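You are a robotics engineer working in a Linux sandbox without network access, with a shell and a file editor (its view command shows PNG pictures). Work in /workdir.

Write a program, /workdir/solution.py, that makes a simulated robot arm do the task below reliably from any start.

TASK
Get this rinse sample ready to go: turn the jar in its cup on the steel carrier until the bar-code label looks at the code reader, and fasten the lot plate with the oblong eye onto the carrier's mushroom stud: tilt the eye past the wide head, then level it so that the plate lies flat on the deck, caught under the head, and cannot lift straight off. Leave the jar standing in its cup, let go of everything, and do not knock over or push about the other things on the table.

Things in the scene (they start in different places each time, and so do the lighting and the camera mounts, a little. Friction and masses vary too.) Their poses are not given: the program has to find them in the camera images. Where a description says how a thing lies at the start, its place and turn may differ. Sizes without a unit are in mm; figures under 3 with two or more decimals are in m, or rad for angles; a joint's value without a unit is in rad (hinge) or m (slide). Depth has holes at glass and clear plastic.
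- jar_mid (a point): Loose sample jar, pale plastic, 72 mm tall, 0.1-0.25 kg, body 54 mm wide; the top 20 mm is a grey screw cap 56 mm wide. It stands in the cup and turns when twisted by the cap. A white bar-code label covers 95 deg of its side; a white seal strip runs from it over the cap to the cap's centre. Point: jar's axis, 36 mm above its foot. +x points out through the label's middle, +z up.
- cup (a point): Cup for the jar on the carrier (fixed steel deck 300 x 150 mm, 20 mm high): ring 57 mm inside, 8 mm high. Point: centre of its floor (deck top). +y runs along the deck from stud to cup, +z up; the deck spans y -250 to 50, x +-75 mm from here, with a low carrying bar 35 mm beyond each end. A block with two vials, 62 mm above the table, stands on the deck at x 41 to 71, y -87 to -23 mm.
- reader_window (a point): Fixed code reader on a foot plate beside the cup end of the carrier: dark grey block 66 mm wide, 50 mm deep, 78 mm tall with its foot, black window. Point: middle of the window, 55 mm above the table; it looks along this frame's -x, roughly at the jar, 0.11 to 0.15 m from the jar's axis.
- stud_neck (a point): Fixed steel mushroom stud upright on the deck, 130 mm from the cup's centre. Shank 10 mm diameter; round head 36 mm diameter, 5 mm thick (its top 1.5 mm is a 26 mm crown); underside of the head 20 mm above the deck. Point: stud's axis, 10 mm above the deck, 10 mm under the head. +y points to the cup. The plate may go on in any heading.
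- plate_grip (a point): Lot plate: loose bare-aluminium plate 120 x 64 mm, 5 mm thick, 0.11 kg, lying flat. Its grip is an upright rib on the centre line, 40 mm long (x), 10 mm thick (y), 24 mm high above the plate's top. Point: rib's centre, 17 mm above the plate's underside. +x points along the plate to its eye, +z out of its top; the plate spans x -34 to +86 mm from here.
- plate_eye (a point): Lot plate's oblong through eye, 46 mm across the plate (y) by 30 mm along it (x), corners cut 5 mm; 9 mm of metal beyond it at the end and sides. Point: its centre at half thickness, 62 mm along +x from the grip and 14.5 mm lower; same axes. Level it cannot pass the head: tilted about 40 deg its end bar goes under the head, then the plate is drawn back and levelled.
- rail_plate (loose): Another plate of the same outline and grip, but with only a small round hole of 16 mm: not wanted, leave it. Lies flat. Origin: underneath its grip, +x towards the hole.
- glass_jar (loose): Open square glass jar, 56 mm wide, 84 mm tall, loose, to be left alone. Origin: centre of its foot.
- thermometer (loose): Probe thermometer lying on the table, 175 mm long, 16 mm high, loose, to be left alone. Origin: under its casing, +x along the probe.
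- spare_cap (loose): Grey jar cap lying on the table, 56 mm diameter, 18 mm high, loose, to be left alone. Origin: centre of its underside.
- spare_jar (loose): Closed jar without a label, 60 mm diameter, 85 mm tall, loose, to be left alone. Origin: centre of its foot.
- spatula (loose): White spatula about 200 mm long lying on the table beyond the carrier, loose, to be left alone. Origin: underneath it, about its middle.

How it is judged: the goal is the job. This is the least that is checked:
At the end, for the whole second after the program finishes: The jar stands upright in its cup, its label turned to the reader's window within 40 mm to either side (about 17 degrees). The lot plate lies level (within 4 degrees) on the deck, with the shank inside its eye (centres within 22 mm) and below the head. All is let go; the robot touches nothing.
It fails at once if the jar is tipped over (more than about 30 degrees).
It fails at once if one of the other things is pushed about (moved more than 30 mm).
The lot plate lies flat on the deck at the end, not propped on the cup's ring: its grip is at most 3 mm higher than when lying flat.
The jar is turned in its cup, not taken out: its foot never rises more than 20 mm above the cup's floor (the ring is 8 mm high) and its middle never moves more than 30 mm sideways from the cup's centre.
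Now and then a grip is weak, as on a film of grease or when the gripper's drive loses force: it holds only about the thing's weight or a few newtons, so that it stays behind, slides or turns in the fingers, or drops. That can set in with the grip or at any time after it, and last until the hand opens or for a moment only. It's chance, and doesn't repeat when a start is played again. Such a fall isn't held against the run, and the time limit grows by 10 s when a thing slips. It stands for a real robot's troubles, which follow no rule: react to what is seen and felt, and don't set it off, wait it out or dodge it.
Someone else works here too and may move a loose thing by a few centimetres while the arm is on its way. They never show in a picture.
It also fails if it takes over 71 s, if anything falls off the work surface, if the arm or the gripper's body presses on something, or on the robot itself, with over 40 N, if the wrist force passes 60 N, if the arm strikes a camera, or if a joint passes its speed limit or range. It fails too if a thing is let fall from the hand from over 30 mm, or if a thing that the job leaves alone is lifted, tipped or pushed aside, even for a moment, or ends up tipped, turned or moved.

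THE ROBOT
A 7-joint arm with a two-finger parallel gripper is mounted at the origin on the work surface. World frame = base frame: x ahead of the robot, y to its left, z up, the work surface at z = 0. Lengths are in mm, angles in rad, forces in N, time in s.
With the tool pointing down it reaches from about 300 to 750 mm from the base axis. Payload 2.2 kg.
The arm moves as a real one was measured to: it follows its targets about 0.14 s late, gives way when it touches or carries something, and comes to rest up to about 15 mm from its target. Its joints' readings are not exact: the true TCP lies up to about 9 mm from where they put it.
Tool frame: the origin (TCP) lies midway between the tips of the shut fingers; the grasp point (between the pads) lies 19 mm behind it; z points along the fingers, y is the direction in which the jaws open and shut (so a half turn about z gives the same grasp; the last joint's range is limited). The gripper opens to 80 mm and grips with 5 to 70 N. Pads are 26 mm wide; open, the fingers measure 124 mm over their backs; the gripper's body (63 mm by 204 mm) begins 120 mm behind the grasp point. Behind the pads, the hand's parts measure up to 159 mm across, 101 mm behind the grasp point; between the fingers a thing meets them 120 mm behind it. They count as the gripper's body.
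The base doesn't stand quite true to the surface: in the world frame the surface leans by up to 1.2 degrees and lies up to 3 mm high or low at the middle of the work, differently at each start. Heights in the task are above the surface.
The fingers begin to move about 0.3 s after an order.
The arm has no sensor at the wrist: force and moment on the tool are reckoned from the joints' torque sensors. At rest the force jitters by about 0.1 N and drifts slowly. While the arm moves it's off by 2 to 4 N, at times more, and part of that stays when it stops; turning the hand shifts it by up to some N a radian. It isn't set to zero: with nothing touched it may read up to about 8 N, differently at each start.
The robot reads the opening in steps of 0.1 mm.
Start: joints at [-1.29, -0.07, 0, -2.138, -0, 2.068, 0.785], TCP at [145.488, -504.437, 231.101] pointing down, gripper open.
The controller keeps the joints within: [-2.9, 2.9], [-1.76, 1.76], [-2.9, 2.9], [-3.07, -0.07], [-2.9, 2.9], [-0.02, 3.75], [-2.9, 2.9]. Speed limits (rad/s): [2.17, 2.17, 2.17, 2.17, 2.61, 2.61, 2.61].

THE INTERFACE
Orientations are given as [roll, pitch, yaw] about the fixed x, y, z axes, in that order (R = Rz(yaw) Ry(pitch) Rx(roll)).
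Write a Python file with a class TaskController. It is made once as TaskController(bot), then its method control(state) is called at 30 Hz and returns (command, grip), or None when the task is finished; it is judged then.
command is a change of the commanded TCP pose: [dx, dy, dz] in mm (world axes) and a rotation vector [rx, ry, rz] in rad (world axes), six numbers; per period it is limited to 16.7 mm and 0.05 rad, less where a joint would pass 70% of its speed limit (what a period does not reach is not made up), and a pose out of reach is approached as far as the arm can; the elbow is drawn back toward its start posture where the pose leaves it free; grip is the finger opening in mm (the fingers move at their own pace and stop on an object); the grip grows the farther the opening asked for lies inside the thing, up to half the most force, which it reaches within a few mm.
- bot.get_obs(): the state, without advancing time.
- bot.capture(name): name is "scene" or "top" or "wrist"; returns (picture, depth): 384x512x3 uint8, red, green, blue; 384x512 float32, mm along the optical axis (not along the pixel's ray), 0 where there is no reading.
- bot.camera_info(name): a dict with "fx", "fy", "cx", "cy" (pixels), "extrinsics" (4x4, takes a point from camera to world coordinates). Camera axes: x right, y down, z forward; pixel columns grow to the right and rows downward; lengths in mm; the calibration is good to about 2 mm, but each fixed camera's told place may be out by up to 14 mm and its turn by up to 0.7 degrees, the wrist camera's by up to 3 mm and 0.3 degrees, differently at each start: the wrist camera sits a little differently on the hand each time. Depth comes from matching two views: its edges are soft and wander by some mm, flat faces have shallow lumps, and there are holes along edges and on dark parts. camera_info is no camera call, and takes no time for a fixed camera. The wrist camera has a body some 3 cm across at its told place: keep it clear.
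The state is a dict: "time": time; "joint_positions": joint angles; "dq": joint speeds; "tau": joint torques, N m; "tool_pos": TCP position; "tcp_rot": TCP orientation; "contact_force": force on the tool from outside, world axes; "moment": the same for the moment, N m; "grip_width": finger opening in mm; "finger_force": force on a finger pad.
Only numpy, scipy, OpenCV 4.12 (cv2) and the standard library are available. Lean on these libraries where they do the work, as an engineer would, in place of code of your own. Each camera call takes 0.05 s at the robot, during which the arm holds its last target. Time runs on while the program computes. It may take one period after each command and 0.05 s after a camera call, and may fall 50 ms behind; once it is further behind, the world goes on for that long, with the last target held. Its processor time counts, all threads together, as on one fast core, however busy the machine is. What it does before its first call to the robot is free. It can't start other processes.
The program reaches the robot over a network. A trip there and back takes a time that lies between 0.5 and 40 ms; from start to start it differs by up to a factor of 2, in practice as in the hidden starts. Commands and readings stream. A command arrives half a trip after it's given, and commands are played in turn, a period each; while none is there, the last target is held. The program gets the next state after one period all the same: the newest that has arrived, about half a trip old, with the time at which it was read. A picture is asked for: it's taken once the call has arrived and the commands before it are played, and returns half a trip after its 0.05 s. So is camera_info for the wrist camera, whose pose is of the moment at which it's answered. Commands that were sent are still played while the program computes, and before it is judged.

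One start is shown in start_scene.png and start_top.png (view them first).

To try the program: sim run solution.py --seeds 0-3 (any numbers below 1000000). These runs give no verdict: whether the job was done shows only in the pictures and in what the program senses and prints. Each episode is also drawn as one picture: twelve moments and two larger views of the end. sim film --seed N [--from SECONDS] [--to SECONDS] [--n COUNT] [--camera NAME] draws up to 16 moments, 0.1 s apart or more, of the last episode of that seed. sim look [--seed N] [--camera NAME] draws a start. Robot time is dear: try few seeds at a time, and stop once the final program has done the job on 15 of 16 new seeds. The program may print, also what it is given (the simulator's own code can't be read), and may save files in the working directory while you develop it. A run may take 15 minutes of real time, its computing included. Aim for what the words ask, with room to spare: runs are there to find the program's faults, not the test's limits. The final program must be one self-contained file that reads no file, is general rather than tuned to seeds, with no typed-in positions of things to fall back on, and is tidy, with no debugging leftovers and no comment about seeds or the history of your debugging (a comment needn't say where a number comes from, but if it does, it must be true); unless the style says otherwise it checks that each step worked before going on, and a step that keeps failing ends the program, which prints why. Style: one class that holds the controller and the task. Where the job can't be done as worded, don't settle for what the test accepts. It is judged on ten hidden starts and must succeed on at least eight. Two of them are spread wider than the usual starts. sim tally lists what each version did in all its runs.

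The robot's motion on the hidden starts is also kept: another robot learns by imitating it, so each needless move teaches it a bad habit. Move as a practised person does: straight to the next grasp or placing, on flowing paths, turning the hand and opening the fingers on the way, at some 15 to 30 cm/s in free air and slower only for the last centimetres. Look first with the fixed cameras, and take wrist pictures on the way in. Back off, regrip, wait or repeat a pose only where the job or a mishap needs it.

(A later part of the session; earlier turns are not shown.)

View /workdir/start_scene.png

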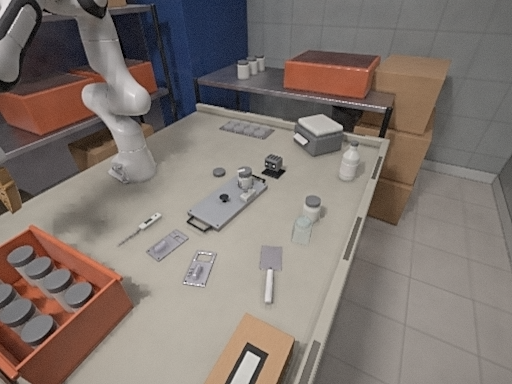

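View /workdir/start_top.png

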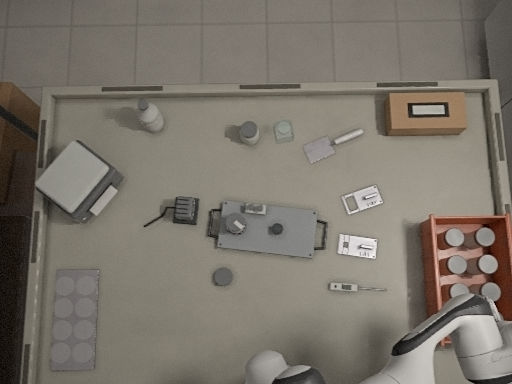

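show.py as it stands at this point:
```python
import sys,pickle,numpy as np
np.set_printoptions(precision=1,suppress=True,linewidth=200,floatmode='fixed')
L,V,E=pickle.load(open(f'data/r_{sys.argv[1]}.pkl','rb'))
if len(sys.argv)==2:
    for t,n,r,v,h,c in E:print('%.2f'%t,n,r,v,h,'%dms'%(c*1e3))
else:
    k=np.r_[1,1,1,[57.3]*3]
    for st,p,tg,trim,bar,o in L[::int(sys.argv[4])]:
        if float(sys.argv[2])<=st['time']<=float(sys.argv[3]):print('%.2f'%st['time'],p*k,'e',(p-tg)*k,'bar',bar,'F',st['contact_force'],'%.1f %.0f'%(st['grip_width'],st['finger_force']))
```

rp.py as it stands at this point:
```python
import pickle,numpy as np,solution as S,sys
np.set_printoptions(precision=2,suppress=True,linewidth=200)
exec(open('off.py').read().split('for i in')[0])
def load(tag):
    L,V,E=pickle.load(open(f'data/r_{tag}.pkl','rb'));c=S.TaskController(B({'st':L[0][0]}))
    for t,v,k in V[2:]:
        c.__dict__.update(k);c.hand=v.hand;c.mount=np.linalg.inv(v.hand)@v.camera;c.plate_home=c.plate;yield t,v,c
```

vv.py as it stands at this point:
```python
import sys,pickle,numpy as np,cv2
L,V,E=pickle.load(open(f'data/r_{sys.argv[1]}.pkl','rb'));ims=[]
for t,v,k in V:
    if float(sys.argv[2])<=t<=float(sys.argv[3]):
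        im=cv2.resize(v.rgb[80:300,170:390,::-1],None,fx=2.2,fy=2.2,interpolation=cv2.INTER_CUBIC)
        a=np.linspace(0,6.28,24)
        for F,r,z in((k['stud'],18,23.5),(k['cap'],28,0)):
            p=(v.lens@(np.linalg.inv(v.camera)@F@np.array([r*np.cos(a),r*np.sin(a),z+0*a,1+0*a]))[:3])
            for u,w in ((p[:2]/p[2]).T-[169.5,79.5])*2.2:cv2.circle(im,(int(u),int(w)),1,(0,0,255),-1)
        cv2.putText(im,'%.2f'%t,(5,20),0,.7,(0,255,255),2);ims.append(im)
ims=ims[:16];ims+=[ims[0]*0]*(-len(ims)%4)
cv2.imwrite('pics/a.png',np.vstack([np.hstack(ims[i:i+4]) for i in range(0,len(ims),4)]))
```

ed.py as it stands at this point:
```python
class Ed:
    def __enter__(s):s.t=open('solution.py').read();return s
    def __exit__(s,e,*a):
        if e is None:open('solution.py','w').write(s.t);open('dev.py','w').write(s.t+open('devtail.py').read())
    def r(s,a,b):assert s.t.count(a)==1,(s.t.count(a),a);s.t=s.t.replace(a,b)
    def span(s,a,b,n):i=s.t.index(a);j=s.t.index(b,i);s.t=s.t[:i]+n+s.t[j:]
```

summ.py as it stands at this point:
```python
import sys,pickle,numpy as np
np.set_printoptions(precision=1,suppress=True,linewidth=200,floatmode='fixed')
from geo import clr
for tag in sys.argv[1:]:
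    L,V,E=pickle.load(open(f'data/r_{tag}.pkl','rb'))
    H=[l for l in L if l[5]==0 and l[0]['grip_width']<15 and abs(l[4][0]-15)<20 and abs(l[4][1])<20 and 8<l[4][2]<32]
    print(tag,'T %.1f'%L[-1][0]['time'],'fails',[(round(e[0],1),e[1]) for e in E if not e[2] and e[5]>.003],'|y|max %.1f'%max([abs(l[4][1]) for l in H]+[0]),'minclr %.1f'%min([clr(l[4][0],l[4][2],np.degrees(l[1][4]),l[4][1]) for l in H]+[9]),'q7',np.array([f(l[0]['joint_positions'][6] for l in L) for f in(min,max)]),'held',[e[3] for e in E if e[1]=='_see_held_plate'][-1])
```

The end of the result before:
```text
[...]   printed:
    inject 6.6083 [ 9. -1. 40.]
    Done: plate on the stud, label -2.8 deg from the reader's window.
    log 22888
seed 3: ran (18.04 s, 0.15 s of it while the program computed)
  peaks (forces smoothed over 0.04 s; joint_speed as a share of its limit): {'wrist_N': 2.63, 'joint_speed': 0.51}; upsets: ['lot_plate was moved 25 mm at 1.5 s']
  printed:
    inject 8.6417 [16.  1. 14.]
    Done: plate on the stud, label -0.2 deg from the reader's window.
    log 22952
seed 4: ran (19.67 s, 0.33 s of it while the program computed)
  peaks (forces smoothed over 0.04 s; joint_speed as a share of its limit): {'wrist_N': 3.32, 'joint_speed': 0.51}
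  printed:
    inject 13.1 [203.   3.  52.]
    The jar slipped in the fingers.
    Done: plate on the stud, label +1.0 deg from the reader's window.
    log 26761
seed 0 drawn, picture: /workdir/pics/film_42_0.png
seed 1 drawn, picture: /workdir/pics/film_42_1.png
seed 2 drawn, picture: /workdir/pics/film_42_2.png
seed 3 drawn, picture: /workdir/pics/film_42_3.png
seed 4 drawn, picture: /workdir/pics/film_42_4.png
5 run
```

```bash
cd /workdir; python3 show.py 25689 5.2 6.3 3 | cut -c1-5,130-; python3 show.py 22888 6.6 7.6 3 | cut -c1-5,120-;  python3 - <<'E'
from rp import *
for tag in(22803,22888,24095):
  E=pickle.load(open(f'data/r_{tag}.pkl','rb'))[2];T=[e[0] for e in E if e[1]=='_see_cap']
  for t,v,c in load(tag):
    if t>=T[0]:
        c._see_label(v);a=c.label;cap=c.cap;c._see_cap(v);print(tag,round(t,1),np.degrees(c._wrap(np.array([c._yaw(v.hand),c._yaw(v.hand)-a,c._yaw(v.hand)-c.label]))),c._local(cap,c.cap[:3,3]))
E
python3 vv.py 22803 13 18
```

View /workdir/pics/a.png

```text
5.22 7.8 35
5.32 7.8 35
5.42 7.8 35
5.58 9.0 35
5.67 9.4 35
5.78 9.4 35
5.92 
6.03 
6.12 
6.28 
6.72 9 35
6.83 9 35
6.92 9 35
7.03 4 7
7.17 8 3
7.28 8 3
7.38 8 3
7.47 8 3
7.58 8 3
22803 12.0 [ 74.36 -78.47 -76.47] [-0.8  -2.28 -0.57]
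22803 12.4 [ 74.28 -78.54 -78.54] [ 0.84 -0.76  0.31]
22803 13.9 [ 74.54 -80.28 -82.28] [ 1.03 -0.46  0.05]
22803 14.4 [ 56.82 -78.   -82.  ] [ 1.6  -0.19  0.22]
22803 15.0 [ 22.58 -80.24 -82.24] [ 0.42 -0.84  0.17]
22803 15.5 [-10.76 -79.58 -83.58] [-0.48 -1.28  0.07]
22803 16.0 [-16.82 -79.64 -83.64] [-0.64 -1.67  0.07]
22888 10.7 [ 75.95 -59.95 -59.95] [-1.89  0.25 -0.35]
22888 11.0 [ 75.86 -60.04 -62.04] [ 1.21 -1.01  0.39]
22888 12.5 [ 75.95 -59.95 -61.95] [ 1.7  -0.23  0.22]
22888 13.1 [ 58.42 -61.48 -63.48] [ 1.53 -0.66  0.33]
22888 13.6 [ 25.2 -60.7 -62.7] [ 2.11 -1.07  0.39]
22888 14.1 [ 20.2 -61.7 -63.7] [ 1.75 -1.31  0.27]
24095 10.2 [ 73.28 119.63 117.63] [-2.56  0.16 -0.24]
24095 10.6 [ 73.39 117.74 117.74] [ 1.12 -0.85  0.44]
24095 10.9 [ 73.48 117.83 119.83] [ 1.76 -0.46 -0.48]
24095 12.1 [ 73.6  121.95 119.95] [ 0.09 -0.35  0.9 ]
24095 12.7 [ 91.04 121.39 121.39] [ 0.25 -0.93  0.92]
24095 13.2 [126.05 122.4  120.4 ] [-0.51 -0.39  0.9 ]
24095 13.8 [160.5  120.86 120.86] [-0.11  0.23  0.99]
24095 14.3 [-168.01  120.34  120.34] [-0.76  0.26  1.16]
24095 14.8 [-165.17  119.18  119.18] [-0.71  0.78  0.76]
```

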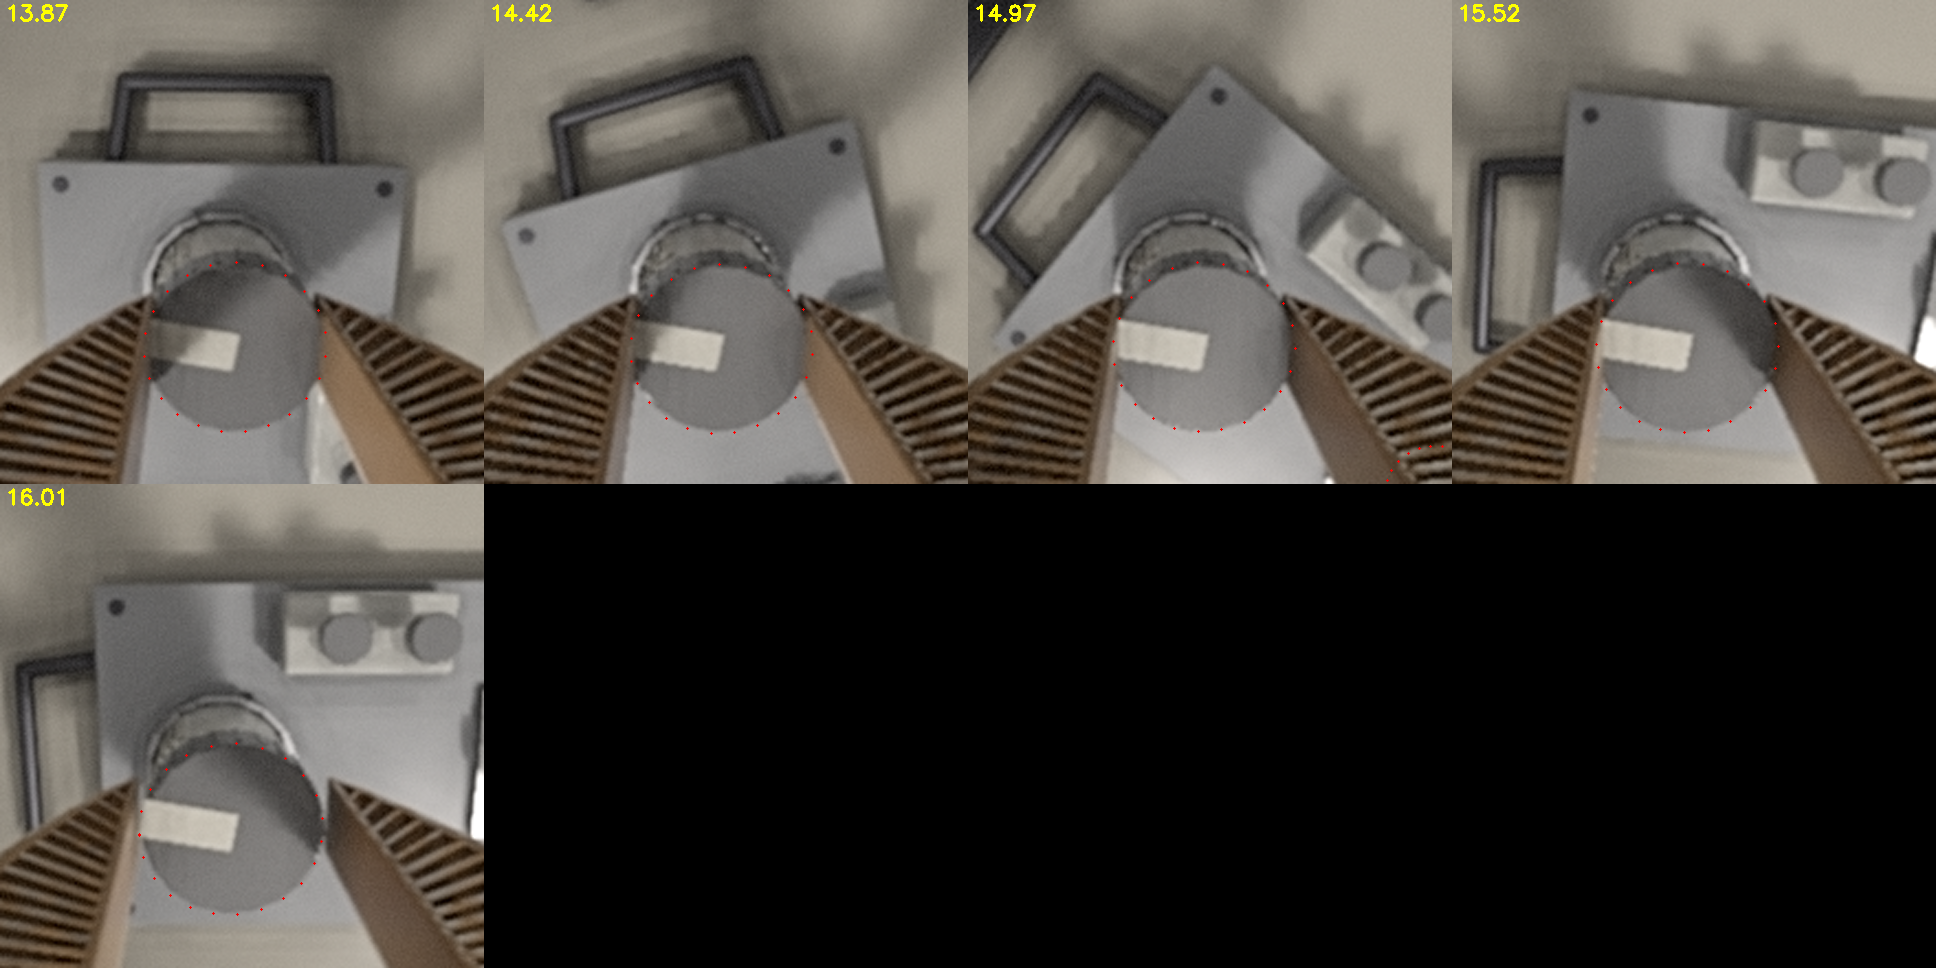

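```bash
cd /workdir; python3 - <<'E'
from ed import Ed
with Ed() as e:
    e.r('''round(STRIP_WIDTH - 1.5 * blur), round(STRIP_WIDTH + 1.5 * blur)
        rows = 64 + np.arange(-round(2 * blur), round(2 * blur) + 1)''','''round(STRIP_WIDTH - 1.2 * blur), round(STRIP_WIDTH + 1.2 * blur)
        rows = 64 + np.arange(-7, 8)    # the strip's centre line, in cells of 0.5 mm''')
    e.r('LABEL_TOLERANCE = np.radians(7)','LABEL_TOLERANCE = np.radians(8)')
from rp import *
for tag in(22803,22888,24095,25689,22952):
  E=pickle.load(open(f'data/r_{tag}.pkl','rb'))[2];T=[e[0] for e in E if e[1]=='_see_cap'];o=[]
  for t,v,c in load(tag):
    if t>=T[0]:
        assert c._see_label(v) or t==T[0];a=c.label;c._see_cap(v);o+=[c._yaw(v.hand)-a,c._yaw(v.hand)-c.label]
  print(np.degrees(c._wrap(np.array(o))).round())
E
cat > inj.py <<'E'

_Dev=TaskController
class TaskController(_Dev):
    phase=0;n=0
    def control(s,st):
        if s.phase==1 and s.grease:st=dict(st,finger_force=35.)
        r=super().control(st)
        if r is None:return r
        tag=int(s.V[0][1].camera[0,3]*100);b=s.L[-1][4];w=st['grip_width']
        cond,op,dur,s.grease=CASES[tag](b,w,s)
        if s.phase==0 and r[1]==0 and w<12 and cond:s.phase=1;print('inject',st['time'],b.round())
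        if s.phase==1:
            s.n+=1
            if r[1]>0 or s.n>dur:s.phase=2
            else:return r[0],op
        return r
CASES={24095:lambda b,w,s:(-222<b[0]<-1 and b[2]>0,10.6,6,True),
 25689:lambda b,w,s:(-330<b[0]<-1,12,9,True),
 22888:lambda b,w,s:(-25<b[0]<-1,12,9,False),
 22952:lambda b,w,s:(5<b[0]<24 and b[2]<18,12,9,False),
 26761:lambda b,w,s:(b[0]>10,10.6,6,True)}
E
cat dev.py inj.py > forced_slip.py; sim run forced_slip.py --seeds 0-4
```

```text
[-80. -80. -79. -79. -80. -80. -80. -78. -80. -80. -80. -80. -80. -80.]
[-60. -60. -60. -60. -60. -60. -61. -61. -61. -61. -60. -62.]
[118. 120. 118. 118. 118. 118. 118. 118. 119. 119. 118. 118. 119. 119. 118. 118. 117. 117.]
[-156. -156. -156. -156. -156. -156. -155. -155. -156. -156. -156. -156. -157. -155. -156. -156. -156. -156.]
[-88. -88. -88. -88. -88. -88. -88. -88. -87. -87. -88. -88. -89. -89. -89. -89.]
seed 0: ran (19.97 s, 0.45 s of it while the program computed)
  peaks (forces smoothed over 0.04 s; joint_speed as a share of its limit): {'wrist_N': 3.74, 'joint_speed': 0.5}
  printed:
    inject 4.325 [-220. -177.    1.]
    The plate slipped in the fingers.
    Done: plate on the stud, label -0.8 deg from the reader's window.
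    log 24095
seed 1: ran (23.33 s, 0.91 s of it while the program computed)
  peaks (forces smoothed over 0.04 s; joint_speed as a share of its limit): {'wrist_N': 3.55, 'joint_speed': 0.49}
  printed:
    inject 5.2083 [-326.   37.   43.]
    The plate slipped in the fingers.
    Done: plate on the stud, label +0.5 deg from the reader's window.
    log 25689
seed 2: ran (21.92 s, 0.58 s of it while the program computed)
  peaks (forces smoothed over 0.04 s; joint_speed as a share of its limit): {'wrist_N': 4.31, 'joint_speed': 0.56}; upsets: ['lot_plate was moved 19 mm at 2.2 s']
  printed:
    inject 6.3 [-25.  -4.  49.]
    The plate slipped out at the stud.
    Done: plate on the stud, label +1.2 deg from the reader's window.
    log 22888
seed 3: ran (24.18 s, 0.53 s of it while the program computed)
  peaks (forces smoothed over 0.04 s; joint_speed as a share of its limit): {'wrist_N': 3.39, 'joint_speed': 0.59}; upsets: ['lot_plate was moved 25 mm at 1.5 s']
  printed:
    inject 8.45 [23. -0. 17.]
    The plate slipped out at the stud.
    Done: plate on the stud, label -0.1 deg from the reader's window.
    log 22952
seed 4: ran (23.27 s, 0.42 s of it while the program computed)
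  peaks (forces smoothed over 0.04 s; joint_speed as a share of its limit): {'wrist_N': 4.61, 'joint_speed': 0.63}
  printed:
    inject 7.3167 [12.  0. 38.]
    The plate slipped out at the stud.
    Done: plate on the stud, label -1.0 deg from the reader's window.
    log 26761
seed 0 drawn, picture: /workdir/pics/film_47_0.png
seed 1 drawn, picture: /workdir/pics/film_47_1.png
seed 2 drawn, picture: /workdir/pics/film_47_2.png
seed 3 drawn, picture: /workdir/pics/film_47_3.png
seed 4 drawn, picture: /workdir/pics/film_47_4.png
5 run
```

```bash
cd /workdir; python3 summ.py 24095 25689 22888 22952 26761; for t in 25689 22888 22952 26761; do python3 show.py $t | grep _see_plate | tail -n +6; echo; done; sim film --seed 3 --from 8.4 --to 17 --n 16 --camera wrist
```

```bash
cd /workdir; sed -n 1,500p solution.py; awk 'length>104' solution.py
```

```text
24095 T 18.7 fails [(5.5, '_see_plate')] |y|max 1.8 minclr -0.4 q7 [-2.4  0.8] held [-4.3  0.2 -4.7 -0.0  0.1  0.3]
25689 T 22.0 fails [(6.5, '_see_plate'), (6.5, '_see_plate')] |y|max 1.2 minclr 0.4 q7 [-1.2  2.2] held [-4.6 -0.1 -4.9 -0.0  0.1  0.3]
22888 T 20.6 fails [(7.6, '_see_plate'), (10.7, '_see_stud')] |y|max 2.2 minclr -2.2 q7 [-1.2  0.8] held [-6.1  0.0 -4.7 -0.0  0.3 -0.2]
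22952 T 22.9 fails [(6.3, '_see_stud'), (7.1, '_see_stud'), (9.8, '_see_plate')] |y|max 1.6 minclr -1.1 q7 [-1.8  1.3] held [-5.8  0.1 -3.6  0.1 -0.0  0.0]
26761 T 22.0 fails [(8.4, '_see_plate')] |y|max 3.8 minclr -1.6 q7 [-1.5  1.5] held [-4.6  0.0 -5.2  0.1 -0.1  0.3]
3.52 _see_plate True [ 518.8 -310.2   11.1    0.6    0.9   84.3] [ 519.7 -305.8   30.4] 69ms
6.52 _see_plate False [497.4 -45.9 112.1   0.7  19.1 101.4] [496.3  14.9 101.5] 43ms
6.52 _see_plate False [497.4 -45.9 112.1   0.7  19.1 101.4] [496.3  14.9 101.5] 775ms
7.83 _see_plate True [ 507.5 -111.7   11.7    0.9    0.4   99.6] [505.8 -86.3 162.2] 471ms
8.20 _see_plate True [ 507.2 -112.0   11.6    0.7    0.5   99.6] [509.2 -88.7 160.3] 71ms
8.55 _see_plate True [ 507.1 -111.1   11.3    0.7    0.5   99.5] [ 503.9 -100.0  105.2] 67ms
8.93 _see_plate True [ 507.0 -110.5   10.8    0.7    0.5   99.9] [ 506.6 -104.8   43.8] 70ms
9.28 _see_plate True [ 506.7 -110.5   10.6    0.7    0.5   99.5] [ 507.9 -104.9   24.8] 68ms
15.28 _see_plate True [496.6  87.8  30.5   0.5   0.3 105.5] [495.6  92.4  35.9] 67ms

3.33 _see_plate True [ 543.3 -399.5    1.8   -0.4   -0.1   75.2] [ 545.2 -396.7   26.3] 63ms
7.57 _see_plate False [590.5 -42.5  98.7  -1.1  39.7  75.4] [589.1 -39.2  88.8] 46ms
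7.57 _see_plate True [595.3 -80.5  34.6  -0.8 -13.0  85.7] [589.1 -39.2  88.8] 440ms
7.95 _see_plate True [595.0 -80.5  34.6  -0.9 -13.2  85.3] [589.0 -38.6  88.9] 66ms
8.33 _see_plate True [594.6 -81.5  34.3  -0.9 -13.2  85.2] [594.7 -47.3  84.4] 66ms
8.68 _see_plate True [594.2 -82.7  33.7  -0.9 -13.4  85.6] [586.9 -64.5  84.2] 62ms
9.04 _see_plate True [593.7 -83.6  33.0  -0.6 -13.6  85.5] [591.0 -77.9  77.2] 76ms
9.41 _see_plate True [592.8 -84.4  32.9  -0.6 -13.2  85.2] [594.9 -86.2  62.7] 67ms
15.55 _see_plate True [583.5 -68.2  26.0  -0.7  -0.4  76.0] [584.7 -62.6  30.9] 67ms

3.25 _see_plate True [ 435.3 -321.8    2.3   -0.9    0.7  110.9] [ 405.9 -334.4   94.9] 66ms
3.63 _see_plate True [ 435.5 -321.3    2.5   -1.1    0.9  110.9] [ 430.4 -318.5   47.7] 58ms
4.03 _see_plate True [ 436.0 -320.6    2.5   -1.1    0.9  111.2] [ 434.0 -317.0   19.2] 75ms
9.77 _see_plate False [465.1  47.3  74.9  -1.8  28.2  92.9] [464.8  46.9  67.9] 55ms
9.77 _see_plate True [467.1  36.3  32.6  -1.7 -12.8  95.0] [464.8  46.9  67.9] 454ms
10.16 _see_plate True [467.0  36.2  32.5  -1.6 -12.9  94.9] [465.0  47.2  68.0] 67ms
10.54 _see_plate True [467.0  35.3  32.7  -1.5 -12.7  95.0] [466.1  48.7  55.7] 58ms
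10.93 _see_plate True [466.6  33.9  32.3  -1.6 -12.8  94.8] [464.4  46.2  45.9] 70ms
17.21 _see_plate True [467.2  44.6  24.9  -1.4   0.2  93.8] [467.0  50.5  28.4] 66ms

3.38 _see_plate True [ 422.6 -302.5   11.2    0.6    0.7   99.5] [ 417.3 -299.0   60.8] 69ms
3.77 _see_plate True [ 422.7 -301.9   11.3    0.4    0.8   99.5] [ 421.5 -297.0   30.0] 67ms
8.45 _see_plate False [533.8 -37.4  90.9  -0.3  40.8  73.7] [530.6 -37.0  91.9] 55ms
8.45 _see_plate True [522.2 -65.6  38.4  -0.0 -12.1  75.4] [530.6 -37.0  91.9] 402ms
8.82 _see_plate True [522.0 -65.7  37.9   0.1 -12.3  75.5] [530.9 -35.6  90.3] 83ms
9.18 _see_plate True [521.6 -66.0  37.8   0.0 -12.2  75.1] [533.4 -44.4  85.1] 67ms
9.56 _see_plate True [521.1 -66.4  37.1   0.1 -12.3  75.4] [520.3 -56.6  83.0] 71ms
9.91 _see_plate True [520.3 -67.0  36.7   0.0 -12.1  75.2] [519.4 -64.6  74.4] 76ms
10.29 _see_plate True [520.0 -66.9  36.6   0.1 -12.2  75.1] [520.0 -62.8  50.3] 80ms
16.18 _see_plate True [525.8 -60.4  29.4   0.1   0.8  74.3] [527.2 -55.5  34.9] 70ms

picture: /workdir/pics/part_1_3.png
```

```text
"""Hook the lot plate onto the carrier's stud, then turn the jar's label to the reader.

Lengths are in mm, angles in rad. A "frame" is a 4x4 transform. The "hand" is the tool
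frame turned over about its x axis, so that its z points up when the fingers point down.
Steps that take time are generators, advanced once per control period.
"""
from collections import deque
from types import SimpleNamespace

import cv2
import numpy as np
from scipy import ndimage
from scipy.interpolate import BPoly
from scipy.optimize import least_squares
from scipy.spatial.transform import Rotation

# The things. The plate's frame lies on its top face, under the middle of the rib.
DECK_HEIGHT = 20.0
JAR_HEIGHT = 72.0
READER_HEIGHT = 78.0
STUD_TO_CUP = 130.0
HEAD_MIDDLE = 22.0          # above the deck
PLATE_THICKNESS = 5.0
EYE_X = 62.0
BAR_X = 77.0                # inner edge of the end bar
RIB_GRASP = (5.0, 0.0, 4.5)  # fingertips in the plate's frame, toward its centre of mass
CAP_GRASP_DEPTH = 16.0
STRIP_WIDTH = 13.0
LABEL_TOLERANCE = np.radians(8)

# The way onto the stud, for the end bar's top inner edge:
# (distance past the stud's axis, height above the deck, tilt in degrees, speed in mm/s).
HOOK_VIEW = (-24.0, 47.0, 38.0, 150.0)
HOOK_UNDER = ((5, 41, 40, 130), (26, 36, 40, 100), (28, 28, 40, 60), (27, 19, 40, 45),
              (22, 15, 40, 35), (12.5, 15, 40, 30))
HOOK_LEVEL = ((10.5, 16, 32, 45), (8.8, 16.5, 25, 35), (8, 16.5, 20, 30), (7.8, 16, 14, 30),
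              (8, 13.5, 8, 40), (11, 10, 3, 45), (15, 7, 0, 35), (15, 4.5, 0, 20))

# The arm.
PERIOD = 1 / 30
TICKS_PER_PERIOD = 4
TICK = PERIOD / TICKS_PER_PERIOD    # step of the path generator
SMOOTHING = 0.4             # s over which corners and speed changes are rounded
LAG_TICKS = 20              # by which the arm follows its target
EXPOSURE = 0.05
FAST, NEAR, SLOW = 260.0, 120.0, 55.0
TURN_RATE = 1.2
STEEPEST = np.radians(56)   # lean of the hand that keeps its body well above the jar
WRIST_RANGE = 2.7           # of the last joint, short of its limit
RIB_OPENING, FULL_OPENING = 30.0, 80.0
ROOM = 28.0                 # wanted between the hand and things that it passes
LEANS = np.radians((0, 5, 10, 15))  # of the hand toward the eye, to grasp beside a tall thing
TRIES = 4
LINKS = ((0, 333, 0), (0, 0, -90), (0, 316, 90), (82.5, 0, 90), (-82.5, 384, -90),
         (0, 0, 90), (88, 0, 90))                       # a, d, alpha (degrees)
JOINT_SPEEDS = np.array([2.17] * 4 + [2.61] * 3)
JOINT_FRICTION = np.array([0.8, 1.9, 0.4, 1.3, 0.9, 0.25, 0.45])    # N m
JOINT_STIFFNESS = np.diag([40, 30, 50, 25, 35, 25, 10])             # N m/rad
HAND_STIFFNESS = np.diag([400, 400, 400, 15, 15, 15])               # N/m, N m/rad
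FLIP = np.diag([1.0, -1.0, -1.0, 1.0])


class TaskController:
    def __init__(self, bot):
        self.bot = bot
        self.shapes = self._draw_shapes()
        self.window = np.hanning(round(SMOOTHING / TICK) + 2)[1:-1]
        self.window /= self.window.sum()

        self.state = bot.get_obs()
        self.readings = deque(maxlen=12)
        self._read(self.state)
        self.command = self.expected = self.lead = self._pose(self.hand)
        self.leads = deque([self.lead] * len(self.window), maxlen=len(self.window))
        self.targets = deque([self.lead] * LAG_TICKS, maxlen=LAG_TICKS)
        self.sent = deque([self.lead] * (LAG_TICKS + 8), maxlen=LAG_TICKS + 8)
        self.route, self.progress = [(self.lead, FAST)], 0.0
        self.error, self.trim = np.zeros(6), np.zeros(6)
        self.clock = self.last_look = self.state["time"]
        self.opening = FULL_OPENING
        self.held = None            # the plate's frame in the hand, once it has been grasped
        self.stud_seen_at = -np.inf
        self.job = self._job()

    def control(self, state):
        self._read(state)
        try:
            next(self.job)
        except StopIteration:
            return None
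        except RuntimeError as reason:
            print(f"Stopped: {reason}")
            return None
        return self._servo(), self.opening

    # ------------------------------------------------------------------ the task

    def _job(self):
        self._survey()
        self._calibrate_wrist_camera()
        yield from self._fasten_plate()
        yield from self._turn_jar()
        print(f"Done: plate on the stud, label {np.degrees(self._label_error()):+.1f} deg "
              "from the reader's window.")

    def _fasten_plate(self):
        for _ in range(TRIES):
            if (yield from self._grasp_plate()):
                if not ((yield from self._carry_plate()) and (yield from self._hook_plate())):
                    yield from self._set_plate_down()
                self.plate = self.hand @ self.held
            yield from self._let_go(RIB_OPENING)
            view = self._look()
            if not (self._see_plate(view) or self._see_plate(view, anywhere=True)):
                yield from self._search_plate()
            if self._plate_is_fastened():
                return
        raise RuntimeError(f"the plate is not on the stud after {TRIES} tries")

    def _grasp_plate(self):
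        """Come down over the rib, following the plate if it is moved, and shut on it."""
        def grasp():
            nonlocal lean
            lean = max(LEANS[LEANS >= lean],
                       key=lambda angle: min(self._clearance(self._rib_frame(angle)), ROOM))
            return self._rib_frame(lean)

        def moved():
            nonlocal seen
            if not (self._look_due(0.3) and self._in_sight(self.plate @ (45, 0, 0, 1), 360)):
                return False
            before = self.plate
            seen = self._see_plate(self._look())
            low = self._gap(self.hand, grasp())[0] < 110
            return low and (not seen or self._gap(before, self.plate)[0] > 7)

        self.opening, lean = RIB_OPENING, 0.0
        for _ in range(TRIES):
            x, y, z = self._local(grasp(), self.lead[:3])
            seen = astride = abs(x) < 30 and abs(y) < 8 and z < 30
            plan = (lambda: [(grasp(), SLOW)]) if astride else self._swoop(grasp, max(30 - z, 0), 30)
            if (yield from self._travel(plan, moved, within=9)) or not seen:
                break
        if not seen or self._gap(self.hand, grasp())[0] > 12:
            print("The plate is not where it was seen.")
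            return False
        yield from self._shut()
        self.held = np.linalg.inv(self.hand) @ self.plate
        if not self._see_held_plate(self._look()):
            print("The fingers missed the plate's rib.")
            return False
        self.held_at_first = self.held
        return True

    def _carry_plate(self):
        """Bring the plate, tilted, to where the wrist camera sees the stud beyond its end."""
        def slipped():
            if self._look_due(0.3):
                view = self._look()
                if not self._see_held_plate(view):
                    return True
                self._see_stud(view)
            return self._grip_is_weak() or self._grip_has_shifted()

        yield from self._free_plate()
        view_point = self._swoop(lambda: self._hook_frame(*HOOK_VIEW[:3]), 22, 0)
        if (yield from self._travel(view_point, slipped, within=30)):
            return True
        print("The plate slipped in the fingers.")
        return False

    def _free_plate(self):
        """Draw a plate that lies under or around the stud's head clear of it."""
        plate = self.hand @ self.held
        x, y, z, _ = np.linalg.inv(plate) @ self.stud @ (0, 0, HEAD_MIDDLE, 1)
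        if abs(x - EYE_X) < 20 and abs(y) < 20 and self._bar_place()[2] < HEAD_MIDDLE:
            yield from self._unhook()
        elif -56 < x < 108 and abs(y) < 54 and z > 0:
            away = plate[:3, :2] @ (np.clip(x, -34, 86) - x, np.clip(y, -32, 32) - y)
            clear = self._frame(25 * away / max(np.linalg.norm(away), 1)) @ self.hand
            yield from self._travel(lambda: [(clear, SLOW)], within=6)

    def _hook_plate(self):
        """Pass the end bar under the head, draw back to the shank and level the plate."""
        def trouble():
            if self._look_due(0.45):
                view = self._look()
                if self._see_held_plate(view) and self._tilt() > np.radians(33):
                    self._see_stud(view)
            return (self._hand_is_empty() or np.linalg.norm(self.force - free_force) > 20
                    or self._pitch(self.held_at_first) - self._pitch(self.held) > np.radians(8)
                    or np.linalg.norm(self.expected[:3] - self.hand[:3, 3]) > 20)

        for _ in range(TRIES):
            if self.clock - self.stud_seen_at > 0.3:
                view = self._look()
                if not self._see_held_plate(view):
                    break
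                if not self._see_stud(view):
                    yield from self._travel(lambda: self._hook_route([HOOK_VIEW]), within=4)
                    continue
            free_force = self.force
            through = yield from self._travel(
                lambda: self._hook_route(HOOK_UNDER + HOOK_LEVEL), trouble, within=4)
            if self._hand_is_empty():
                print("The plate slipped out at the stud.")
                return False
            if through and self._bar_place()[2] < 10 and self._tilt() < np.radians(8):
                return True
            print("The plate caught on the stud: backing out.")
            yield from self._unhook()
            if self._grip_has_shifted():
                break
        print("The plate does not go onto the stud in this grip.")
        return False

    def _unhook(self):
        """Go back along the way onto the stud from the point reached."""
        way = (HOOK_VIEW,) + HOOK_UNDER + HOOK_LEVEL
        reached = np.argmin([self._gap(self.hand, frame)[0] for frame, _ in self._hook_route(way)])
        yield from self._travel(lambda: self._hook_route(way[reached::-1]), within=10)

    def _set_plate_down(self):
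        """Lay a badly held plate where it lay or on the deck's free end, whichever is nearer."""
        def released():
            return self._hand_is_empty() or np.linalg.norm(self.force - free_force) > 18

        if self._hand_is_empty():
            return
        places = (self.plate_home, self.stud @ self._frame((-112, 0, PLATE_THICKNESS)))
        place = min(places, key=lambda frame: self._gap(frame, self.hand)[0])
        pose = self._pose(place @ np.linalg.inv(self.held))
        pose[4] = np.clip(pose[4], -0.3, 0.3)
        goal = self._frame_of(pose)
        above = self._frame((0, 0, min(self._gap(goal, self.hand)[0], 50))) @ goal
        free_force = self.force
        yield from self._travel(lambda: [(above, 200), (goal, SLOW)], released, within=4)

    def _search_plate(self):
        """Find a plate that has gone astray, from above the place where it was last known."""
        clear = self._frame_of(self.lead) @ self._frame((0, 0, max(140 - self.lead[2], 0)))
        yield from self._travel(lambda: [(clear, FAST)])
        for back in (45, 90):
            above = (self._frame((*self.plate[:2, 3], 165), yaw=self._yaw(self.plate))
                     @ self._frame((-back, 0, 0)))
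            yield from self._travel(lambda: [(above, FAST)], within=12)
            if self._see_plate(self._look(), anywhere=True):
                return
            self.plate = self._find_plate_from_top(self._look("top"), self.plate)
        raise RuntimeError("the lot plate cannot be found lying with its rib up")

    def _turn_jar(self):
        def grasp():
            return self._cap_frame(self._plan_turn(yaw_before)[0])

        def refine():
            nonlocal seen
            if self._look_due(0.3) and self._in_sight(self.cap[:, 3], 350):
                seen = self._see_cap(self._look()) or seen

        self.cap = self.stud @ self._frame((STUD_TO_CUP, 0, JAR_HEIGHT))
        self.opening = FULL_OPENING
        seen, yaw_before = False, self.lead[5]
        yield from self._travel(self._swoop(grasp, 30, 28), refine, within=8)
        if not (seen or self._see_cap(self._look())):
            raise RuntimeError("the wrist camera does not find the jar's cap")
        for _ in range(TRIES):
            if abs(self._label_error()) < LABEL_TOLERANCE:
                break
            yield from self._travel(lambda: [(grasp(), SLOW)], within=8)
            yield from self._twist_cap(*self._plan_turn(yaw_before))
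            yield from self._let_go(FULL_OPENING)
            if not (self._see_cap(self._look()) or self._see_cap(self._look())):
                raise RuntimeError("the jar is not seen standing in its cup")
            yaw_before = self.lead[5]
        above = self._frame((0, 0, 55)) @ self._frame_of(self.lead)
        yield from self._travel(lambda: [(above, NEAR)], within=6)
        if abs(self._label_error()) >= LABEL_TOLERANCE:
            raise RuntimeError(f"the label does not face the reader after {TRIES} tries")

    def _twist_cap(self, start, turn):
        """Grip the cap and turn it, for as long as the seal strip keeps up with the hand."""
        def arc():
            creep = np.mean(lags[-2:])
            return [(self._cap_frame(yaw), SLOW) for yaw in start + np.linspace(0, turn + creep, 5)]

        def slipped():
            if self._look_due(0.5) and self._see_label(view := self._look()):
                lags.append(self._wrap(self._yaw(view.hand) - self.label - offset))
            return self._grip_is_weak() or abs(lags[-1]) > np.radians(12)

        offset, lags = start - self.label, [0.0]
        yield from self._shut()
        if abs(self.state["grip_width"] - 55) > 6:
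            print("The fingers missed the jar's cap.")
            return
        if not (yield from self._travel(arc, slipped, within=6)):
            print("The jar slipped in the fingers.")

    def _plan_turn(self, yaw):
        """The hand's yaw at the grasp and the turn that need the least wrist travel from a yaw."""
        middle = self._wrist_middle(self.cap)
        error = self._label_error()
        plans = []
        for turn in (error, error - np.copysign(2 * np.pi, error)):
            low = middle - WRIST_RANGE - min(turn, 0)
            high = middle + WRIST_RANGE - max(turn, 0)
            if low <= high:
                start = np.clip(yaw, low, high)
                plans.append((abs(start - yaw) + abs(turn), start, turn))
        return min(plans)[1:]

    def _shut(self):
        self.opening = 0.0
        deadline = self.clock + 1.5
        before = self.state["grip_width"]
        widths = deque([before], maxlen=3)
        while self.clock < deadline and (widths[-1] > before - 3 or np.ptp(widths) > 0.3):
            yield
            widths.append(self.state["grip_width"])

    def _let_go(self, opening):
        self.opening = opening
        deadline = self.clock + 2.0
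        free = min(self.state["grip_width"] + 8, opening - 1)
        while self.state["grip_width"] < free:
            if self.clock > deadline:
                raise RuntimeError("the fingers do not open")
            yield

    def _hand_is_empty(self):
        return self.state["grip_width"] < 4

    def _grip_is_weak(self):
        return self._hand_is_empty() or self.pad_force < 8

    # ------------------------------------------------------------------ task geometry

    def _rib_frame(self, lean):
        return self.plate @ self._frame(np.add(RIB_GRASP, (0, 0, 10 * np.sin(lean))), pitch=lean)

    def _hook_frame(self, past, height, tilt):
        pitch = min(np.radians(tilt), STEEPEST + self._pitch(self.held))
        bar = self.stud @ self._frame((past, 0, height), pitch=pitch)
        return bar @ self._frame((-BAR_X, 0, 0)) @ np.linalg.inv(self.held)

    def _hook_route(self, way):
        return [(self._hook_frame(*point[:3]), point[3]) for point in way]

    def _bar_place(self):
        return np.linalg.inv(self.stud) @ self.hand @ self.held @ (BAR_X, 0, 0, 1)

    def _grip_has_shifted(self):
        shift, turn = self._gap(self.held, self.held_at_first)
        return shift > 5 or turn > np.radians(7)

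    def _tilt(self):
        return np.arccos(min(self.stud[:3, 2] @ (self.hand @ self.held)[:3, 2], 1))

    def _plate_is_fastened(self):
        plate = np.linalg.inv(self.stud) @ self.plate
        x, y, z, _ = np.linalg.inv(plate)[:, 3]
        return (abs(x - EYE_X) < 13 and abs(y) < 17 and abs(z + PLATE_THICKNESS) < 4
                and plate[2, 2] > np.cos(np.radians(3.5)))

    def _cap_frame(self, yaw):
        return self.cap @ self._frame((0, 0, -CAP_GRASP_DEPTH), yaw=yaw - self._yaw(self.cap))

    def _label_error(self):
        return self._wrap(self.reader_bearing - self.label)

    # ------------------------------------------------------------------ motion

    def _read(self, state):
        self.state = state
        self.hand = self._frame(state["tool_pos"], *state["tcp_rot"]) @ FLIP
        self.readings.append(np.r_[state["time"], self._pose(self.hand),
                                   state["contact_force"], state["finger_force"]])
        recent = np.array(self.readings)[-4:]
        self.force, self.pad_force = recent[:, 7:10].mean(axis=0), recent[:, 10].max()

    def _travel(self, plan, watch=None, within=None):
        """Follow plan(), a list of (frame, speed) that is planned anew after each picture.

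        Ends early, with False, when watch() is true. Otherwise it ends once the hand is
        `within` mm of the goal or, without that, in time for the next move to blend in.
        """
        start, self.progress = self.lead, 0.0
        planned_at, deadline = None, np.inf
        while True:
            if planned_at != self.last_look:
                planned_at, way = self.last_look, plan()
                self.route = [(start, FAST)] + [(self._pose(frame), speed) for frame, speed in way]
            yield
            if watch and watch():
                self.route, self.progress = [(self.lead, FAST)], 0.0
                return False
            if self.progress >= len(way):
                deadline = min(deadline, self.clock + 1.0)
                shift, turn = self._gap(self.hand, way[-1][0])
                if within is None or max(shift, 100 * turn) < within or self.clock > deadline:
                    return True

    def _swoop(self, goal, rise, descent):
        """A plan from here to goal(): straight up, a curve over all in between, straight in."""
        start = self.lead + (0, 0, rise, 0, 0, 0)

        def plan():
            end = self._pose(goal() @ self._frame((0, 0, descent)))
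            span = np.linalg.norm(end[:2] - start[:2])
            controls = np.array([start, start + 0.15 * (end - start), end, end])
            if descent:
                controls[1, 2] = max(start[2], end[2])
                controls[2, :3] += min(0.3 * span, 150) * self._frame_of(end)[:3, 2]
            else:
                controls[1, 2] += min(0.15 * span, 50)
                controls[1, 4] = start[4]
                controls[2] -= (0.3, 0.3, 0, 0, 0.45, 0) * (end - start)
            along = np.linspace(0, 1, 17)
            first, last = (self._clearance(self._frame_of(pose)) - 4 for pose in (start, end))
            room = np.minimum(first + 0.1 * span * along, last + 0.1 * span * (1 - along) ** 2)
            for _ in range(7):
                curve = BPoly(controls[:, None], [0, 1])(along)
                frames = [self._frame_of(pose) for pose in curve]
                if span < 50 or all(self._clearance(f) >= min(r, ROOM) for f, r in zip(frames, room)):
                    break
                controls[1:3, 2] += 15
            speeds = np.interp(np.linalg.norm(curve[:, :3] - end[:3], axis=1), (0, 60), (NEAR, FAST))
            way = list(zip(frames, speeds))
            return [(way[0][0], NEAR)] + way[1:] + [(goal(), SLOW)]

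        return plan

    def _clearance(self, hand):
        """Distance from the fingers, the gripper's body and a held plate to the tall things."""
        x, y, z = self._local(hand, self.obstacles).T
        parts = [(abs(x) - 13, abs(y) - self.opening / 2 - np.interp(z, (0, 85), (3, 39)), -z),
                 (abs(x) - 32, abs(y) - 102, 135 - z)]
        if self.opening == 0:
            x, y, z = self._local(hand @ self.held, self.obstacles).T
            parts.append((abs(x - 26) - 60, abs(y) - 32, -PLATE_THICKNESS - z))
        return np.linalg.norm(np.maximum(parts, 0), axis=1).min()

    def _advance(self):
        """Move the lead one tick along the route; the target is its smoothed trail."""
        left = TICK
        self.lead = self.route[-1][0]
        while left > 0 and self.progress < len(self.route) - 1:
            leg = int(self.progress)
            (a, _), (b, speed) = self.route[leg:leg + 2]
            duration = max(np.linalg.norm((b - a)[:3]) / speed,
                           np.linalg.norm((b - a)[3:]) / TURN_RATE,
                           self._joint_time(b - a) / 0.45, 1e-6)
            reached = min(self.progress + left / duration, leg + 1)
            left -= (leg + 1 - self.progress) * duration
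            self.progress, self.lead = reached, a + (reached - leg) * (b - a)
        self.leads.append(self.lead)
        self.targets.append(self.window @ np.array(self.leads))

    def _move_target(self, ticks):
        """Advance the target as far as one command allows, and work out where the arm should be."""
        last = self.targets[-1]
        for _ in range(ticks):
            self._advance()
            if self._step_load(self.targets[-1] - last) > 0.7:
                break
        self.sent.extend([last] * (ticks - TICKS_PER_PERIOD))
        self.sent.extend(np.linspace(last, self.targets[-1], min(ticks, TICKS_PER_PERIOD) + 1)[1:])
        self.expected = np.mean(list(self.sent)[:17], axis=0)

    def _servo(self):
        """Command the target, with allowance for inertia and friction and a PID correction."""
        elapsed = np.clip(self.state["time"] - self.clock, TICK, 0.1)
        self.clock = self.state["time"]
        self._model_arm()
        self._move_target(round(elapsed / TICK))
        before, now, after = self.targets[2], self.targets[8], self.targets[14]
        velocity = (after - before) / (12 * TICK)
        acceleration = (after - 2 * now + before) / (6 * TICK) ** 2
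        friction = JOINT_FRICTION * np.tanh(self.to_joints @ velocity / 0.025)
        allowance = self.give @ friction + np.r_[0.005 * acceleration[:3], 0, 0, 0]

        limit = np.repeat((4.0, 0.02), 3)
        error = np.clip(self.expected - self._pose(self.hand), -3 * limit, 3 * limit)
        rate, self.error = (error - self.error) / max(elapsed, PERIOD), error
        self.trim += 4.5 * elapsed * np.clip(error, -limit, limit)
        self.trim = np.clip(self.trim, -6 * limit, 6 * limit)
        wanted = self.targets[-1] + allowance + 0.7 * error + 0.065 * rate + self.trim

        # The robot drops whatever exceeds its limits per period, so stay inside them.
        step = wanted - self.command
        step /= max(1, self._step_load(step))
        turn = self._frame_of(self.command + step)[:3, :3] @ self._frame_of(self.command)[:3, :3].T
        self.command = self.command + step
        return np.r_[step[:3], Rotation.from_matrix(turn).as_rotvec()]

    def _step_load(self, step):
        """A change of pose as a share of the most that is asked of the robot in one period."""
        return max(np.linalg.norm(step[:3]) / 16, np.linalg.norm(step[3:]) / 0.049,
                   self._joint_time(step) / (0.56 * PERIOD))
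            joint = joint @ self._frame((a, 0, 0), np.radians(alpha)) @ self._frame((0, 0, d), yaw=angle)
            return np.tanh((lookup(shape.distance, fit, edge) - fit[-1]) / (1.5 * step)) + evidence[edge]
```

View /workdir/pics/part_1_3.png

```bash
cd /workdir; python3 show.py 22952 11.4 14.4 4;  python3 show.py 22888 10 12.6 4
```

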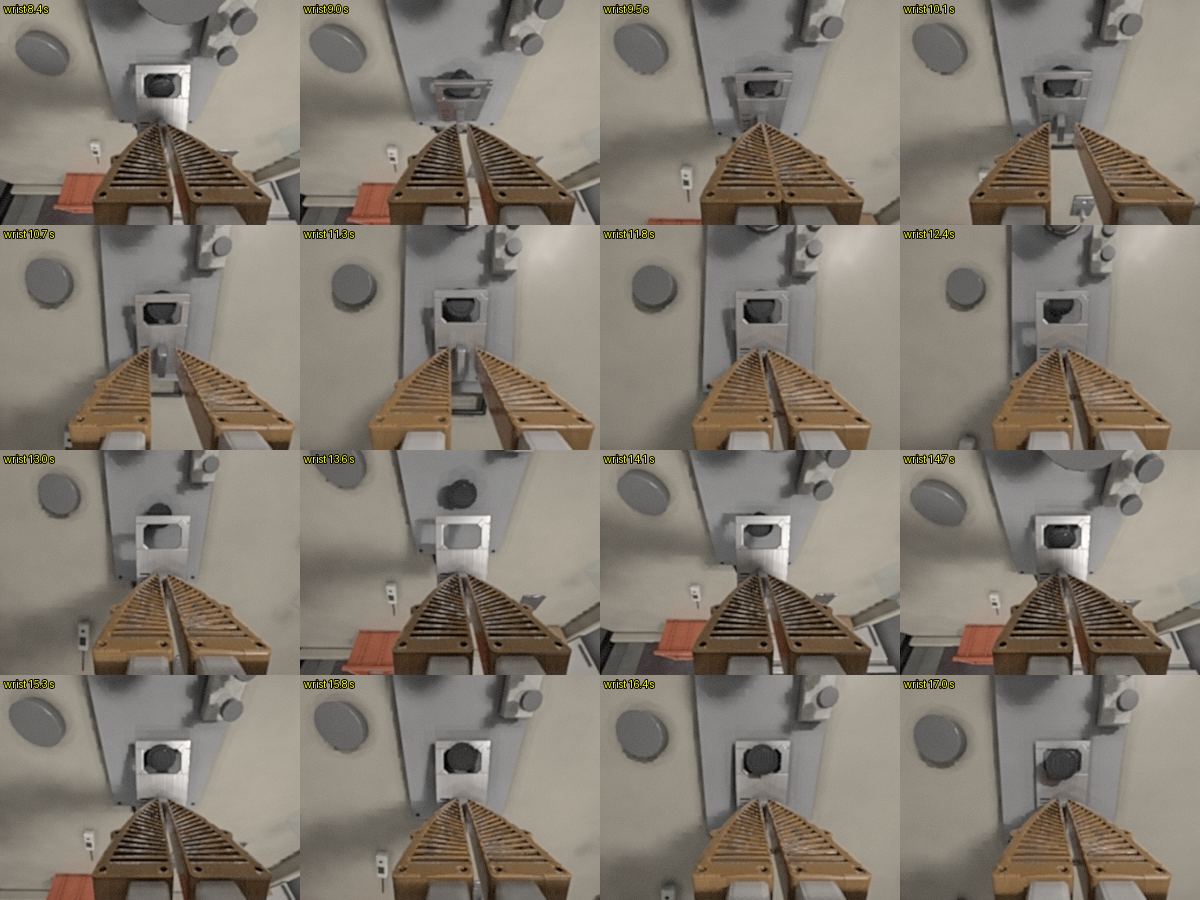

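```text
11.46 [468.0  34.1  36.6  -1.7 -12.6  94.7] e [ 1.8 -3.7 -1.2 -0.1  0.2 -0.0] bar [-1.0  0.1 28.6] F [-2.5 -2.2 -0.9] 28.9 0
11.59 [467.7  37.5  36.7  -1.7 -12.7  95.1] e [ 1.6 -0.3 -1.1 -0.1  0.2  0.4] bar [ 2.4  0.6 28.7] F [-3.0 -1.9 -0.2] 17.6 0
11.72 [467.7  37.8  36.7  -1.7 -12.7  95.2] e [ 1.5  0.1 -1.1 -0.1  0.2  0.4] bar [ 2.8  0.6 28.7] F [-3.1 -2.1 -0.3] 7.8 35
11.91 [467.6  37.9  36.7  -1.7 -12.7  95.1] e [ 1.5  0.1 -1.2 -0.1  0.1  0.4] bar [ 1.3  0.8 29.1] F [-2.2 -2.1 -1.6] 7.8 35
12.04 [465.9  39.5  39.7  -1.3 -13.0  94.6] e [-0.2  1.7 -0.4  0.3 -0.1 -0.2] bar [ 2.9  1.6 32.4] F [-3.4 -1.9 -2.6] 7.8 35
12.22 [466.4  39.0  55.1  -1.5 -12.4  94.5] e [ 0.3  1.4  1.2  0.1 -0.0 -0.2] bar [ 5.9 -1.4 47.6] F [-3.0 -2.9 -1.8] 7.8 35
12.36 [464.4  33.7  65.9  -1.5  -9.9  94.2] e [-1.6 -3.0 -0.1  0.2  0.1 -0.3] bar [ 1.2  0.3 55.3] F [-3.4 -3.7 -1.3] 7.8 35
12.54 [463.7  33.9  80.0  -1.7  -3.7  93.7] e [-1.8 -0.4  0.8  0.1 -0.0 -0.2] bar [ 1.6  1.0 61.7] F [-1.5 -2.0 -2.0] 7.8 35
12.68 [462.9  36.5  86.8  -2.0  -0.1  93.8] e [-2.4  3.2  2.3 -0.1  0.0  0.1] bar [ 4.2  1.7 64.1] F [-2.4 -2.8 -1.7] 7.8 35
12.81 [462.7  32.0  90.4  -2.0   4.1  93.4] e [-2.4 -0.2  0.1 -0.0 -0.3  0.0] bar [-0.8  1.7 62.5] F [-3.0 -2.0  0.4] 7.8 35
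12.99 [464.5  32.0  98.1  -2.1  10.4  92.9] e [-0.5  1.1  0.7 -0.0 -0.3 -0.1] bar [-2.8 -0.6 62.0] F [-3.1 -0.5 -1.7] 7.8 35
13.12 [464.4  30.5 101.7  -2.1  14.5  92.8] e [-0.4  0.4  0.8 -0.0  0.2  0.0] bar [-5.6 -0.5 60.7] F [-2.9 -3.8 -0.2] 7.8 35
13.32 [464.5  27.5 105.4  -2.0  21.9  92.5] e [-0.2 -1.4 -1.8  0.2 -0.2 -0.0] bar [-12.8  -0.1  55.8] F [-2.3 -2.7 -1.5] 7.8 35
13.45 [465.1  29.4 108.5  -2.1  26.4  92.6] e [ 0.5  1.3 -1.2  0.1  0.2  0.2] bar [-13.5  -0.6  53.9] F [-3.2 -2.0 -0.7] 7.8 35
13.58 [464.4  27.0 112.0  -2.2  31.6  92.4] e [-0.2 -0.8  0.0  0.0 -0.4  0.0] bar [-19.2   0.1  52.0] F [-1.2 -3.2 -3.2] 7.8 35
13.72 [463.6  33.7 112.8  -2.3  36.6  92.2] e [-0.8  1.2  0.3 -0.1 -0.4 -0.1] bar [-16.3   0.5  47.8] F [-2.1 -3.2 -1.7] 7.8 35
13.90 [463.6  53.4 107.2  -2.1  39.3  92.4] e [ 0.2  3.1 -2.9  0.1 -0.0  0.1] bar [ 0.6  0.2 39.5] F [-3.7 -1.7 -2.0] 7.8 35
14.03 [464.4  65.3 105.4  -2.3  39.8  92.1] e [ 2.0 -0.5 -1.6 -0.1 -0.1 -0.1] bar [12.0 -1.6 37.3] F [-2.8 -1.9 -1.4] 7.8 35
14.17 [464.1  76.8 103.2  -2.7  39.9  92.0] e [ 2.1  0.1  0.5 -0.3  0.0  0.0] bar [23.4 -2.0 34.8] F [-2.2 -0.1 -0.5] 7.8 35
14.35 [462.2  80.5  94.7  -2.5  40.1  91.9] e [ 0.2 -0.2  0.7 -0.1  0.2  0.0] bar [26.5  0.0 26.2] F [-1.5 -1.3 -1.1] 7.8 35
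10.01 [593.2 -79.0  39.1  -0.6 -13.6  85.2] e [ 0.1  1.6  0.6  0.0 -0.3  0.0] bar [ 2.6 -0.7 29.6] F [-3.4  0.8 -2.7] 30.0 0
10.14 [593.1 -79.1  39.1  -0.6 -13.5  85.3] e [ 0.0  1.5  0.7  0.0 -0.3  0.1] bar [ 2.5 -0.7 29.6] F [-3.0  0.9 -3.1] 20.7 0
10.28 [593.1 -79.3  39.0  -0.6 -13.5  85.3] e [-0.0  1.3  0.6 -0.0 -0.2  0.1] bar [ 2.3 -0.6 29.4] F [-2.8  1.3 -3.5] 7.9 29
10.46 [593.1 -79.5  39.0  -0.6 -13.4  85.4] e [ 0.0  1.1  0.6 -0.0 -0.2  0.2] bar [-0.6 -1.2 28.5] F [-3.2  1.3 -2.7] 7.9 35
10.59 [593.2 -80.2  39.5  -0.6 -13.2  85.3] e [ 0.1  0.4 -0.1  0.0 -0.0  0.1] bar [-1.1 -1.6 28.8] F [-3.2  0.9 -4.5] 7.9 35
10.78 [592.7 -82.8  49.7  -0.4 -12.4  84.9] e [-0.1 -2.2 -2.5  0.2  0.5 -0.1] bar [-3.5 -2.3 37.9] F [-3.3  1.6 -3.2] 7.9 35
10.91 [592.0 -86.0  63.1  -0.4 -10.1  83.9] e [ 0.3 -5.1 -1.4  0.1  0.8 -0.2] bar [-6.1 -3.7 48.5] F [-2.5 -0.2 -3.1] 7.9 35
11.09 [588.5 -83.6  81.8  -0.4  -2.8  81.6] e [-0.1 -2.0 -0.5  0.2  0.4  0.0] bar [-2.6 -3.4 58.9] F [-2.5  1.2 -2.0] 7.9 35
11.22 [585.9 -76.3  92.0  -0.7   1.8  80.5] e [-1.2  5.6  2.9 -0.0  0.3  0.2] bar [ 3.6 -0.5 63.4] F [-4.5  2.5 -1.4] 7.9 35
11.36 [583.2 -81.3  97.5  -0.6   6.9  79.2] e [-2.1  1.2  1.3 -0.0 -0.3  0.2] bar [-2.7 -0.8 62.6] F [-3.6  2.5 -4.0] 7.9 35
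11.54 [580.7 -81.9 105.6  -0.6  14.4  77.7] e [-2.1  1.4  2.0  0.0 -0.3  0.0] bar [-6.7 -0.2 61.4] F [-4.6  2.3 -3.2] 7.9 35
11.68 [581.3 -82.7 106.6  -0.6  19.7  76.8] e [-0.1  0.9 -1.2  0.1 -0.2 -0.0] bar [-9.8 -1.9 56.2] F [-3.8  0.8 -4.1] 7.9 35
11.81 [578.7 -86.1 109.8  -0.5  26.7  75.9] e [-1.0 -2.3 -2.4  0.3 -0.1  0.0] bar [-17.8  -1.2  51.7] F [-2.3  1.6 -3.4] 7.9 35
11.99 [579.2 -77.8 112.7  -0.9  34.9  75.3] e [ 1.0  4.2 -2.1 -0.0 -0.5  0.0] bar [-15.6   0.1  46.1] F [-2.2  3.2 -3.0] 7.9 35
12.12 [582.0 -68.2 110.6  -0.9  37.7  75.2] e [ 1.7  4.5 -3.3 -0.1  0.0  0.0] bar [-7.8 -0.2 41.2] F [-3.7  3.9 -6.5] 7.9 35
12.26 [586.0 -57.7 110.6  -0.8  38.8  75.3] e [ 1.2 -1.1 -1.0 -0.2  0.1 -0.2] bar [ 2.3 -1.5 40.1] F [-3.7  1.2 -5.6] 7.9 35
12.39 [590.0 -44.9 109.4  -0.7  39.0  75.5] e [ 1.6 -1.4  0.7 -0.3  0.0 -0.2] bar [15.5 -2.1 38.6] F [-3.3  1.9 -3.8] 7.9 35
12.57 [592.5 -34.7 102.9  -0.7  39.3  75.7] e [ 1.5 -0.7  0.5 -0.3  0.2 -0.0] bar [26.4 -1.0 31.5] F [-3.7  3.1 -4.3] 7.9 35
```

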